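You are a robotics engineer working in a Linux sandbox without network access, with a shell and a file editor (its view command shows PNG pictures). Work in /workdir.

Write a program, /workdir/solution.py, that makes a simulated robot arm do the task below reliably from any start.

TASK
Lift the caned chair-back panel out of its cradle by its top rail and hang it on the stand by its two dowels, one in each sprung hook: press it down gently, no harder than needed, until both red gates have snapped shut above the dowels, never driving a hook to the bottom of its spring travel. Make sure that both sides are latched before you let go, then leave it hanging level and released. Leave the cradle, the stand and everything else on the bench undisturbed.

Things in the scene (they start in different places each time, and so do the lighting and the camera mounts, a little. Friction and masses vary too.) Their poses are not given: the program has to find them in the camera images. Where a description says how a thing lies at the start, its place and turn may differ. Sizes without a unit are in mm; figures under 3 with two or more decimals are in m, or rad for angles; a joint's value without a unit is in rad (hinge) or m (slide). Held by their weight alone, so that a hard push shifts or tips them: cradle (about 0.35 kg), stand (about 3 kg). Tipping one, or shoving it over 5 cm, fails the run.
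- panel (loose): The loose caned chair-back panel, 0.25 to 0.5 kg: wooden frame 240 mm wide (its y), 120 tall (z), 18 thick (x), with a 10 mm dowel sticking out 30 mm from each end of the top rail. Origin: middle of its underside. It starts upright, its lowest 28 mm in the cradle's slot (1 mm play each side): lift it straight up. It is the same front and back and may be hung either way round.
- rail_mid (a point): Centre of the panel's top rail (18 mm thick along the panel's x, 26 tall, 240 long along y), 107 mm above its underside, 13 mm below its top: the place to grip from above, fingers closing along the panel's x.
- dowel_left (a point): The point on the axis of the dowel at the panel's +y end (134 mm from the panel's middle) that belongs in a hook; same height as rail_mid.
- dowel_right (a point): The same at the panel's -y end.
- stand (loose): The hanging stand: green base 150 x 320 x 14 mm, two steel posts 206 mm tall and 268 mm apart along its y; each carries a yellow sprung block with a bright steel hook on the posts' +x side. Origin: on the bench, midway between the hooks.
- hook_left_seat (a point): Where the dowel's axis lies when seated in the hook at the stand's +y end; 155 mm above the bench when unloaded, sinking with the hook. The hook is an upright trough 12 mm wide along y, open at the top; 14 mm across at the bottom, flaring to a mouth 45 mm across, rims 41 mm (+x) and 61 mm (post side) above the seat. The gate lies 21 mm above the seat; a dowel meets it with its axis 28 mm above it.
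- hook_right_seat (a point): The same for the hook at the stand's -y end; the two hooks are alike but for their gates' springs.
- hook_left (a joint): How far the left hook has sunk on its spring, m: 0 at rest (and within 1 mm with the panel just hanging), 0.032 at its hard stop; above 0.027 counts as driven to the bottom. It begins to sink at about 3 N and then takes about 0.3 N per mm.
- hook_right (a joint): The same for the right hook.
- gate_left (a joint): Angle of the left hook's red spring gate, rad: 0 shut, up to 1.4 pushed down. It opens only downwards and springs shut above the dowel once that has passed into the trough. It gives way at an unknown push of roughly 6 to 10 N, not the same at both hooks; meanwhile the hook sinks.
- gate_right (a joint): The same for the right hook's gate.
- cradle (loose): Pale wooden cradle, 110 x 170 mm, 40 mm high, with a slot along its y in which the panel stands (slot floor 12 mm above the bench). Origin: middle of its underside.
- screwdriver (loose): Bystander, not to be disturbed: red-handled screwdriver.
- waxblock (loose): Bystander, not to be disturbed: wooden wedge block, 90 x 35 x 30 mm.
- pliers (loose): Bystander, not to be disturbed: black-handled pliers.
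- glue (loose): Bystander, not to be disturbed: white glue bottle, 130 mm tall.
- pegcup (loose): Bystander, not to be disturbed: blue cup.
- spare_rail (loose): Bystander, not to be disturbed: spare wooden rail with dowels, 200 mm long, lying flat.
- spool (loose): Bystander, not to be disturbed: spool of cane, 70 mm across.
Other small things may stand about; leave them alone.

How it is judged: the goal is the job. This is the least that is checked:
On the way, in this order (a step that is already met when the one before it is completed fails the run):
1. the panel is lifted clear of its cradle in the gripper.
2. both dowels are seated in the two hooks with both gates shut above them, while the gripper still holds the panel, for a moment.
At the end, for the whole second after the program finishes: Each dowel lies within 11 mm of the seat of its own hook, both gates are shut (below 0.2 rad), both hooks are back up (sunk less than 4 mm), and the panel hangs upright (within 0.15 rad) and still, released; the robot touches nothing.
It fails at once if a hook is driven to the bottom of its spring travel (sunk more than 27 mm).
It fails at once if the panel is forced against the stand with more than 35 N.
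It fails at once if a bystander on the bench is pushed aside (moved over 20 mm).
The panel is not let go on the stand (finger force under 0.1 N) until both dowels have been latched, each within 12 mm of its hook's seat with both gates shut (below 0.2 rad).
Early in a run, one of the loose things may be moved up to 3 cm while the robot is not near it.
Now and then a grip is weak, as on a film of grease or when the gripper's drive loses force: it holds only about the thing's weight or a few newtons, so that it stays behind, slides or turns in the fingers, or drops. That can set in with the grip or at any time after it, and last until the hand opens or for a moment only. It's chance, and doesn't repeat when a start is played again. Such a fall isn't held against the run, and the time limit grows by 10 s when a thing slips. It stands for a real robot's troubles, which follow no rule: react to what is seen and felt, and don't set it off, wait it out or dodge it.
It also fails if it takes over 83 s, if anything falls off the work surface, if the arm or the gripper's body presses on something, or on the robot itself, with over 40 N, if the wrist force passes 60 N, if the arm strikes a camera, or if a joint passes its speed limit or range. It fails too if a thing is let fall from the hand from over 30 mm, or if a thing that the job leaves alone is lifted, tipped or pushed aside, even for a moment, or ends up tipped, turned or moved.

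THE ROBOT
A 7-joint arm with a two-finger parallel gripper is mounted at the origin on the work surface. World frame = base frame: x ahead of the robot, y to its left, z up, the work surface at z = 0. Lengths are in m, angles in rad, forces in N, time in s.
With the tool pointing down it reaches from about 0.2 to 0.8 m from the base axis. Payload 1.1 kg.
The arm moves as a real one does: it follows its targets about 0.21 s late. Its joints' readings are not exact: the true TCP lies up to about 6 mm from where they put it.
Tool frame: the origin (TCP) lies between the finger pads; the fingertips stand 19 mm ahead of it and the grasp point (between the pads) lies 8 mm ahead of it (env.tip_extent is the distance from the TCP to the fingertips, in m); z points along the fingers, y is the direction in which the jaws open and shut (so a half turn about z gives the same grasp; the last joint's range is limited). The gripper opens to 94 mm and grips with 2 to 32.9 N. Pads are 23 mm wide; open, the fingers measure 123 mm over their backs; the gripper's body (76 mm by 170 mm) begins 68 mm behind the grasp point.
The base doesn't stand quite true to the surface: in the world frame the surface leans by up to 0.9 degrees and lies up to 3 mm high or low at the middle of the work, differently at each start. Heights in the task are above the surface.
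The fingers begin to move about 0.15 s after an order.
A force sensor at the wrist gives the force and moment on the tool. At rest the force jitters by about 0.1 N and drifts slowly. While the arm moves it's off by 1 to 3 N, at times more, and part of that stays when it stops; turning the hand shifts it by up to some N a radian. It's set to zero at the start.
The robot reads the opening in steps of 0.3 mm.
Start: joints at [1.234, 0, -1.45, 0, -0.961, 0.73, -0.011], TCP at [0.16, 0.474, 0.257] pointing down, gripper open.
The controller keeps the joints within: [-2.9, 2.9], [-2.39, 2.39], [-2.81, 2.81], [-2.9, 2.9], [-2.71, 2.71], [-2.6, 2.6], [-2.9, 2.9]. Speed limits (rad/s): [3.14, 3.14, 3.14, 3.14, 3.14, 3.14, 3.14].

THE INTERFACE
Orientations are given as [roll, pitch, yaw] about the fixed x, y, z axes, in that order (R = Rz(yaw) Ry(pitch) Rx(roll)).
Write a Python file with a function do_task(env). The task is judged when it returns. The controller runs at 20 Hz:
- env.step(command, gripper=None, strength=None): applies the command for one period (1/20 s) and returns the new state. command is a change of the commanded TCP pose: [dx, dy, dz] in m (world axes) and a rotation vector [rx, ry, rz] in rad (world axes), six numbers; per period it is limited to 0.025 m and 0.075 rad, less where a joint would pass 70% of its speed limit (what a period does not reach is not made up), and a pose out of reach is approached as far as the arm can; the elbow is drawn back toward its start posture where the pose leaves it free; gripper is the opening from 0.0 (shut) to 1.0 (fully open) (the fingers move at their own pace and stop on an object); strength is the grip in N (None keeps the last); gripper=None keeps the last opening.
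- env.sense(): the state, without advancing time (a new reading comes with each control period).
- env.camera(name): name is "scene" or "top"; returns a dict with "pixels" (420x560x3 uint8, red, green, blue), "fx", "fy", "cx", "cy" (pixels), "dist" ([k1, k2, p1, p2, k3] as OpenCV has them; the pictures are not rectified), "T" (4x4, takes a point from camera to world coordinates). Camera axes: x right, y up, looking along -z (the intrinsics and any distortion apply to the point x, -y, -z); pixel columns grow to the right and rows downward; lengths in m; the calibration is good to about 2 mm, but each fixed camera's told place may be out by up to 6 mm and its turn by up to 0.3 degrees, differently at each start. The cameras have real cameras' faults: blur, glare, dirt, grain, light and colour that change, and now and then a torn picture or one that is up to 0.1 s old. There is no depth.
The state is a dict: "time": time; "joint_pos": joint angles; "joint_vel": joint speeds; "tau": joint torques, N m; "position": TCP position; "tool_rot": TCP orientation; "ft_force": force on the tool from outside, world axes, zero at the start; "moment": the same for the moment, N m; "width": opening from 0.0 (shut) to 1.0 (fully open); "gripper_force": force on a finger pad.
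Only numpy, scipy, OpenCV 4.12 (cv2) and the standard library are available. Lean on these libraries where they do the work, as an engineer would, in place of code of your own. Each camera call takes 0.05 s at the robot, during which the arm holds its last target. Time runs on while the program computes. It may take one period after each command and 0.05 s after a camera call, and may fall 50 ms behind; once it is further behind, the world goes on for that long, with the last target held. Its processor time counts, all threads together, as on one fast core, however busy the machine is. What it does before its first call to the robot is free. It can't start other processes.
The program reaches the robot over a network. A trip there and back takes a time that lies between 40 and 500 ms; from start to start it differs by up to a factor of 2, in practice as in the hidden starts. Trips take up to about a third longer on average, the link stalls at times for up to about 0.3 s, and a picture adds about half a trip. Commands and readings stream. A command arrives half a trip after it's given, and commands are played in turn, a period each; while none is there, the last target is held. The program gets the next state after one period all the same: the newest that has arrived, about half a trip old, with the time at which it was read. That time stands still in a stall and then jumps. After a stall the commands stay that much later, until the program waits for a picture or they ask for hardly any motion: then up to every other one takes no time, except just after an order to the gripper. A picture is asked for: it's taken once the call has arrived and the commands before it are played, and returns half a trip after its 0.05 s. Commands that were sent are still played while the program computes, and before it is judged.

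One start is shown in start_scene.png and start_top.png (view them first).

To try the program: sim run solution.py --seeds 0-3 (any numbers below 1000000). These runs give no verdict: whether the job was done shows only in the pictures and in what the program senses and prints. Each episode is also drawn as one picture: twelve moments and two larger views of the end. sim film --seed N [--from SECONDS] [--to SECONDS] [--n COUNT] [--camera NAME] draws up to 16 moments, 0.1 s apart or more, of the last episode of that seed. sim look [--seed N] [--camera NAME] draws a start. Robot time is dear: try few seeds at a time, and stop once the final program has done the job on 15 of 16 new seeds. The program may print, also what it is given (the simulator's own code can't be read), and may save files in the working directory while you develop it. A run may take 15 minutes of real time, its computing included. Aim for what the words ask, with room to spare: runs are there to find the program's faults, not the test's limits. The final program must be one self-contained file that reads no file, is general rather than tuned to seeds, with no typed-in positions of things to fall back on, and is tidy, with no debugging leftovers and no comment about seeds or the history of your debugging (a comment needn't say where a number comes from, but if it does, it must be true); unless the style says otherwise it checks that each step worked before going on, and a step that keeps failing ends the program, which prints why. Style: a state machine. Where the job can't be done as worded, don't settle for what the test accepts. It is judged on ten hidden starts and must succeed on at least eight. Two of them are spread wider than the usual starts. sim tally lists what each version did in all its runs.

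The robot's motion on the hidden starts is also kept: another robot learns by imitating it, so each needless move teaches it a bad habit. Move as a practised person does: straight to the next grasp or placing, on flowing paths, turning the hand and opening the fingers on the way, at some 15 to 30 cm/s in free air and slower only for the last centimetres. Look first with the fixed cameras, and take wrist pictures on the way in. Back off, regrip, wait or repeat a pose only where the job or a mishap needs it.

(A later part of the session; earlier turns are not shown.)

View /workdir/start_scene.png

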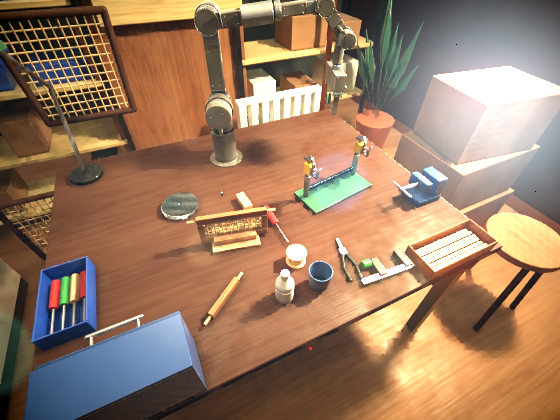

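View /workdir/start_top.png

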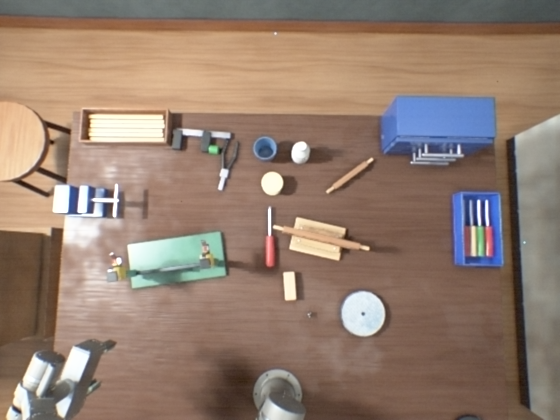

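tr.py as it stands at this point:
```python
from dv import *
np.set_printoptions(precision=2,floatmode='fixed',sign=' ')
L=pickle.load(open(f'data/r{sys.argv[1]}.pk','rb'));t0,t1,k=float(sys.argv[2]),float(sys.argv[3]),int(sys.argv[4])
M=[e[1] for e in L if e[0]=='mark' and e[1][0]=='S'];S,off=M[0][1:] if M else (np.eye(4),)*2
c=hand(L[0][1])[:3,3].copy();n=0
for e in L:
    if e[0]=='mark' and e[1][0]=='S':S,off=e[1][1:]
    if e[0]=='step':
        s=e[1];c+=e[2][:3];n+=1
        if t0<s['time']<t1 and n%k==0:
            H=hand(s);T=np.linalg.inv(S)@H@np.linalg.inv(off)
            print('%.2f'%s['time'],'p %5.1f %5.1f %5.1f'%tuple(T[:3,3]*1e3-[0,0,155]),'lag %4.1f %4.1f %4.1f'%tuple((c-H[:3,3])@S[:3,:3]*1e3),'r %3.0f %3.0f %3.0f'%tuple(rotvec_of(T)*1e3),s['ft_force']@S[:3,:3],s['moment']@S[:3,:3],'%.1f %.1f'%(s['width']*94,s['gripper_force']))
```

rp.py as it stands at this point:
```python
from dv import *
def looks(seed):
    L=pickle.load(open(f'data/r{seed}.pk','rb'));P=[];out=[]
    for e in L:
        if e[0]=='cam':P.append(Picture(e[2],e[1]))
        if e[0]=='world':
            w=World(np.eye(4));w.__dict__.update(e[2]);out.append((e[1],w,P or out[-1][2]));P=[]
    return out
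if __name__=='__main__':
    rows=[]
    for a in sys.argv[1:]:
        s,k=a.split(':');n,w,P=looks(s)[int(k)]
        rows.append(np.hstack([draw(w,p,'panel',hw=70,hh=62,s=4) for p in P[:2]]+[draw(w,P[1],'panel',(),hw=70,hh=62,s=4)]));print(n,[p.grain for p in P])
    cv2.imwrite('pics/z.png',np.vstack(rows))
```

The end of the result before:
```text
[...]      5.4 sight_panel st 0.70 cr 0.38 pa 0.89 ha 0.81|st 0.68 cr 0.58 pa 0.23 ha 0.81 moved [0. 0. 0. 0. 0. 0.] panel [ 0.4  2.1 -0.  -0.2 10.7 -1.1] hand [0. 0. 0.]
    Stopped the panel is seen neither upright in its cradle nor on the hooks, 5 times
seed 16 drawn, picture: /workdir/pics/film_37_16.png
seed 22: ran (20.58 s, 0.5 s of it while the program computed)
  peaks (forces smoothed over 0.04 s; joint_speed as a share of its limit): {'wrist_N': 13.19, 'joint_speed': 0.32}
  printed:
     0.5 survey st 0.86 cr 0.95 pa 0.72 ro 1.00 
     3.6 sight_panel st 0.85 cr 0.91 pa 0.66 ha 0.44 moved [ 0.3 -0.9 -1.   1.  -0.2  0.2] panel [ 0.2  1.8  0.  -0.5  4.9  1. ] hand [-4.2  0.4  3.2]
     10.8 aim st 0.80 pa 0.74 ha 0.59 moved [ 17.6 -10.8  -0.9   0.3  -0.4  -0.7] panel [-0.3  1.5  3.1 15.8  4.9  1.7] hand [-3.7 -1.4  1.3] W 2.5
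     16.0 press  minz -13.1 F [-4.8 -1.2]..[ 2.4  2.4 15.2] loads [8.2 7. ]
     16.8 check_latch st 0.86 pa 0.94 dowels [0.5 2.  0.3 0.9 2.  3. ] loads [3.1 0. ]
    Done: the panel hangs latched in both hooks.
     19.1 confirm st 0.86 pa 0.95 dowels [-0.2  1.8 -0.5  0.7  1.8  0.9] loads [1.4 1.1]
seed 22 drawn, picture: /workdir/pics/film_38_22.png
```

```bash
cd /workdir; python3 rp.py 16:1 2:2 7:2; cp pics/z.png pics/z1.png; cat > avh.py <<'E'
from rp import *
g=.0004
K=[(w,P) for s in (0,1,2,3,5,6,7,8,9,12,22) for n,w,P in looks(s) if n!='survey']
def grid(im,a0,b0):
    im=np.clip(im,0,255).astype(np.uint8)[...,::-1].copy()
    for k in range(0,im.shape[0],50): cv2.line(im,(0,k),(12,k),(255,255,255));cv2.putText(im,'%d'%round((a0-k*g)*1000),(14,k+4),0,.4,(255,255,255))
    for k in range(0,im.shape[1],50): cv2.line(im,(k,0),(k,12),(255,255,255));cv2.putText(im,'%d'%round((b0+k*g)*1000),(k-10,24),0,.4,(255,255,255))
    return im
A=np.arange(.2,-.04,-g)[:,None];B=np.arange(-.12,.12,g)[None]
def av(P3,sel=lambda w:1,k=1): 
    P3=np.stack(np.broadcast_arrays(*P3),-1);return np.mean([sample(P[k].rgb,w.pixels(P[k],'hand',P3)) for w,P in K if sel(w)],0)
cv2.imwrite('pics/z.png',np.hstack([grid(av((B,-.022,A),lambda w:w.told_hand[1,3]>0),.2,-.12),grid(av((.084,B,A)),.2,-.12),grid(av((A-.08,B,.157)),.12,-.12)]))
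E
python3 avh.py; python3 tr.py 7 12.3 18.2 2 | cut -c1-130
```

View /workdir/pics/z1.png

View /workdir/pics/z.png

```text
sight_panel [2.7137017250061035, 2.7734811305999756]
aim [2.967098116874695, 3.6348519325256348]
aim [2.3992526531219482, 3.14715313911438]
12.34 p   1.1   0.1  40.6 lag  0.4 -0.1 -11.6 r   0   1   0 [-0.25  0.14 -3.23] [-0.02 -0.01 -0.01] 17.9 32.0
12.43 p   1.6   0.5  38.9 lag -0.1 -0.4 -11.7 r   2  -1  -0 [-0.55 -0.13 -3.13] [-0.02 -0.02 -0.00] 17.9 32.0
12.53 p   1.8   0.6  37.4 lag -0.3 -0.6 -12.0 r   3  -2  -0 [-0.17 -0.11 -3.02] [-0.03 -0.01  0.01] 17.9 32.0
12.63 p   1.9   0.7  35.9 lag -0.4 -0.7 -12.3 r   3  -3  -0 [ 0.05  0.54 -3.36] [-0.02 -0.00  0.01] 17.9 32.0
12.74 p   1.9   0.8  34.3 lag -0.4 -0.8 -12.5 r   4  -3  -0 [ 0.18  0.28 -3.07] [-0.01 -0.01 -0.00] 17.9 32.0
12.83 p   2.0   0.8  33.0 lag -0.4 -0.8 -13.1 r   4  -4  -0 [-0.08  0.26 -3.02] [-0.03 -0.01  0.01] 17.9 32.0
12.93 p   2.0   0.8  30.8 lag -0.5 -0.8 -12.6 r   4  -4  -0 [-0.63  0.36 -2.78] [-0.02 -0.01  0.00] 17.9 32.0
13.04 p   1.8   0.7  27.8 lag -0.3 -0.7 -11.4 r   3  -2  -0 [-0.26  0.20 -2.58] [-0.05  0.04  0.01] 17.9 32.0
13.13 p   1.8   0.7  26.3 lag -0.3 -0.7 -11.7 r   3  -1  -0 [-1.64 -0.62  3.30] [-0.13  0.25  0.01] 17.9 32.0
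13.24 p   1.8   0.7  25.0 lag -0.3 -0.8 -12.2 r   3  -1  -0 [-2.24 -0.83  4.68] [-0.21  0.42  0.03] 17.9 32.0
13.34 p   1.9   0.8  22.9 lag -0.4 -0.8 -11.9 r   3  -1  -1 [-1.83 -1.54  5.41] [-0.21  0.43  0.03] 17.9 32.0
13.44 p   2.0   0.8  21.0 lag -0.5 -0.9 -11.8 r   3  -1  -1 [-1.92 -1.32  6.03] [-0.23  0.40  0.03] 17.9 32.0
13.54 p   2.2   1.0  19.4 lag -0.8 -1.2 -12.0 r   3  -2  -1 [-1.80 -1.24  5.85] [-0.18  0.34 -0.01] 17.9 32.0
13.64 p   2.6   1.2  17.9 lag -1.3 -1.5 -12.3 r   4  -3  -1 [-1.64 -1.01  6.85] [-0.23  0.28 -0.02] 17.9 32.0
13.74 p   2.8   1.3  16.3 lag -1.6 -1.7 -12.5 r   4  -4  -1 [-1.09 -1.43  7.13] [-0.26  0.22 -0.08] 17.9 32.0
13.82 p   3.0   1.4  15.0 lag -1.9 -1.9 -13.0 r   5  -5  -1 [-1.29 -0.90  7.87] [-0.22  0.22 -0.13] 17.9 32.0
13.93 p   3.2   1.5  13.2 lag -2.2 -2.1 -13.0 r   5  -5  -1 [-1.19 -0.46  7.49] [-0.15  0.22 -0.18] 17.9 32.0
14.04 p   3.2   1.5  11.4 lag -2.3 -2.2 -13.0 r   5  -5  -2 [-1.81 -0.25  8.01] [-0.02  0.30 -0.19] 17.9 32.0
14.13 p   3.2   1.6   9.8 lag -2.5 -2.4 -13.2 r   6  -6  -2 [-1.15 -0.49  8.08] [-0.14  0.18 -0.19] 17.9 32.0
14.24 p   3.3   1.8   7.4 lag -2.7 -2.7 -12.6 r   6  -6  -2 [-0.03  1.11  0.91] [ 0.12 -0.06 -0.13] 17.9 32.0
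14.32 p   3.1   1.6   5.5 lag -2.6 -2.7 -12.5 r   6  -6  -1 [-0.25 -0.04  6.75] [-0.00 -0.01  0.08] 17.9 32.0
14.44 p   3.1   1.6   3.8 lag -2.8 -2.8 -12.6 r   6  -6  -1 [-0.29  0.15  7.32] [ 0.03  0.05  0.09] 17.9 32.0
14.54 p   3.1   1.6   2.3 lag -2.9 -2.9 -12.9 r   6  -7  -1 [-0.53  0.43  8.19] [ 0.07  0.10  0.08] 17.9 32.0
14.64 p   3.1   1.6   0.8 lag -3.0 -3.0 -13.2 r   7  -7  -1 [-0.89  0.65  8.76] [ 0.11  0.13  0.08] 17.9 32.0
14.74 p   3.0   1.6  -0.8 lag -3.1 -3.1 -13.5 r   7  -7  -1 [-1.53  0.88  9.98] [ 0.20  0.22  0.04] 17.9 32.0
14.84 p   2.6   1.5  -2.5 lag -2.8 -3.2 -13.6 r   7  -7  -1 [-0.93  0.20 10.07] [ 0.09  0.22 -0.08] 17.9 32.0
14.93 p   2.3   1.3  -4.2 lag -2.6 -3.2 -13.6 r   7  -6  -1 [-1.51  0.31 10.94] [ 0.05  0.23 -0.16] 17.9 32.0
15.04 p   2.4   1.3  -6.0 lag -2.7 -3.2 -13.5 r   7  -7  -1 [-1.11 -0.57 11.01] [ 0.08  0.18 -0.12] 17.9 32.0
15.14 p   2.4   1.3  -7.6 lag -2.8 -3.4 -13.3 r   7  -7  -2 [-0.86 -0.31 11.29] [ 0.10  0.19 -0.09] 17.9 32.0
15.22 p   2.4   1.3  -8.8 lag -2.9 -3.5 -13.4 r   8  -8  -2 [-0.72 -0.37 11.76] [ 0.13  0.20 -0.07] 17.9 32.0
15.34 p   2.4   1.3 -10.9 lag -2.9 -3.6 -12.4 r   8  -8  -2 [-0.90 -0.77 12.31] [ 0.21  0.19 -0.05] 17.9 32.0
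15.43 p   2.4   1.3 -12.6 lag -3.0 -3.6 -11.3 r   8  -8  -2 [-0.65 -0.32 10.18] [ 0.31  0.11 -0.08] 17.9 32.0
15.53 p   2.1   1.4 -14.9 lag -2.8 -3.8 -9.6 r   8  -8  -2 [-0.67  0.31  9.10] [ 0.46  0.05 -0.05] 17.9 32.0
15.63 p   2.1   1.4 -16.1 lag -2.9 -3.9 -9.2 r   9  -8  -2 [-1.04 -0.18 10.64] [ 0.43  0.15 -0.04] 17.9 32.0
15.73 p   2.1   1.4 -17.2 lag -2.6 -3.6 -5.4 r   9  -8  -1 [-0.79 -0.18 10.98] [ 0.45  0.18 -0.05] 17.9 32.0
15.84 p   2.2   1.4 -18.2 lag -2.1 -3.1  0.5 r   9  -9  -1 [-1.17  0.70 11.94] [ 0.48  0.21 -0.06] 17.9 32.0
15.93 p   2.2   1.4 -18.9 lag -1.7 -2.6  6.1 r   9  -9  -1 [-1.49  0.68 12.15] [ 0.50  0.21 -0.06] 17.9 32.0
16.03 p   2.2   1.4 -19.4 lag -1.2 -2.0 11.6 r   9  -9  -1 [-1.48  0.82 12.72] [ 0.51  0.22 -0.06] 17.9 32.0
16.14 p   2.2   1.4 -19.7 lag -0.7 -1.5 16.6 r   9  -9  -1 [-1.43  0.70 12.42] [ 0.53  0.22 -0.06] 17.9 32.0
16.23 p   2.2   1.4 -19.7 lag -0.6 -1.4 17.8 r   9  -9  -1 [-1.28  0.75 12.31] [ 0.53  0.22 -0.07] 17.9 32.0
16.34 p   2.1   1.4 -19.0 lag -0.6 -1.3 17.1 r   9  -8  -1 [  0.50   1.43  10.00] [ 0.74 -0.16 -0.09] 17.9 32.0
16.43 p   2.1   1.4 -16.4 lag -0.6 -1.4 14.4 r   7  -6  -1 [-0.21  0.35  8.71] [ 0.53  0.04 -0.09] 17.9 32.0
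16.53 p   2.1   1.4 -13.0 lag -0.6 -1.4 11.1 r   6  -4  -1 [ 0.45  0.39  6.59] [ 0.44 -0.02 -0.12] 17.9 32.0
16.64 p   2.1   1.4  -9.6 lag -0.6 -1.4  7.7 r   4  -2  -1 [ 0.19 -0.09  5.44] [ 0.35 -0.01 -0.15] 17.9 32.0
16.74 p   2.1   1.4  -8.1 lag -0.6 -1.4  6.2 r   4  -0  -1 [ 1.08 -0.02  3.33] [ 0.45 -0.16 -0.11] 17.9 32.0
17.27 p   0.9   0.6  -2.6 lag  0.6 -0.6  0.7 r   2   3  -0 [ 0.50 -0.48 -0.45] [ 0.29 -0.07 -0.05] 17.9 32.0
17.38 p   0.9   0.7  -2.0 lag  0.6 -0.7  0.1 r   2   3  -0 [-0.00 -0.39 -0.77] [ 0.23 -0.03 -0.02] 17.9 32.0
17.48 p   0.9   0.7  -1.8 lag  0.6 -0.7 -0.0 r   2   2  -0 [ 0.01 -0.40 -1.42] [ 0.20 -0.04 -0.03] 17.9 32.0
17.57 p   0.9   0.7  -1.4 lag  0.5 -0.7 -0.4 r   2   2   0 [-0.05  0.10 -0.29] [-0.02 -0.00  0.01] 29.0 0.0
17.67 p   1.1   0.8  -1.1 lag  0.4 -0.8  2.0 r   2   2  -0 [-0.01  0.15 -0.00] [-0.02 -0.00 -0.00] 40.1 0.0
17.77 p   1.1   0.8  -1.1 lag  0.5 -0.7 10.2 r   2   2  -0 [-0.03  0.05 -0.16] [-0.03  0.00 -0.00] 41.8 0.0
17.86 p   1.1   0.8  -0.6 lag  0.5 -0.6 23.4 r   2   2  -0 [-0.21  0.03 -0.67] [-0.01 -0.00  0.00] 42.1 0.0
17.97 p   0.9   0.6   3.1 lag  0.9 -0.2 37.8 r   1   2   0 [ 0.94  0.04 -0.33] [-0.02  0.01 -0.00] 42.1 0.0
18.07 p   0.9   0.8  11.0 lag  1.0 -0.3 44.0 r   1   2   1 [ 0.45  0.07 -0.24] [-0.02 -0.00 -0.00] 42.1 0.0
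18.17 p   1.2   1.1  24.0 lag  0.7 -0.5 39.5 r   1   1   1 [ 0.13  0.67 -0.75] [-0.02  0.00 -0.00] 42.1 0.0
```

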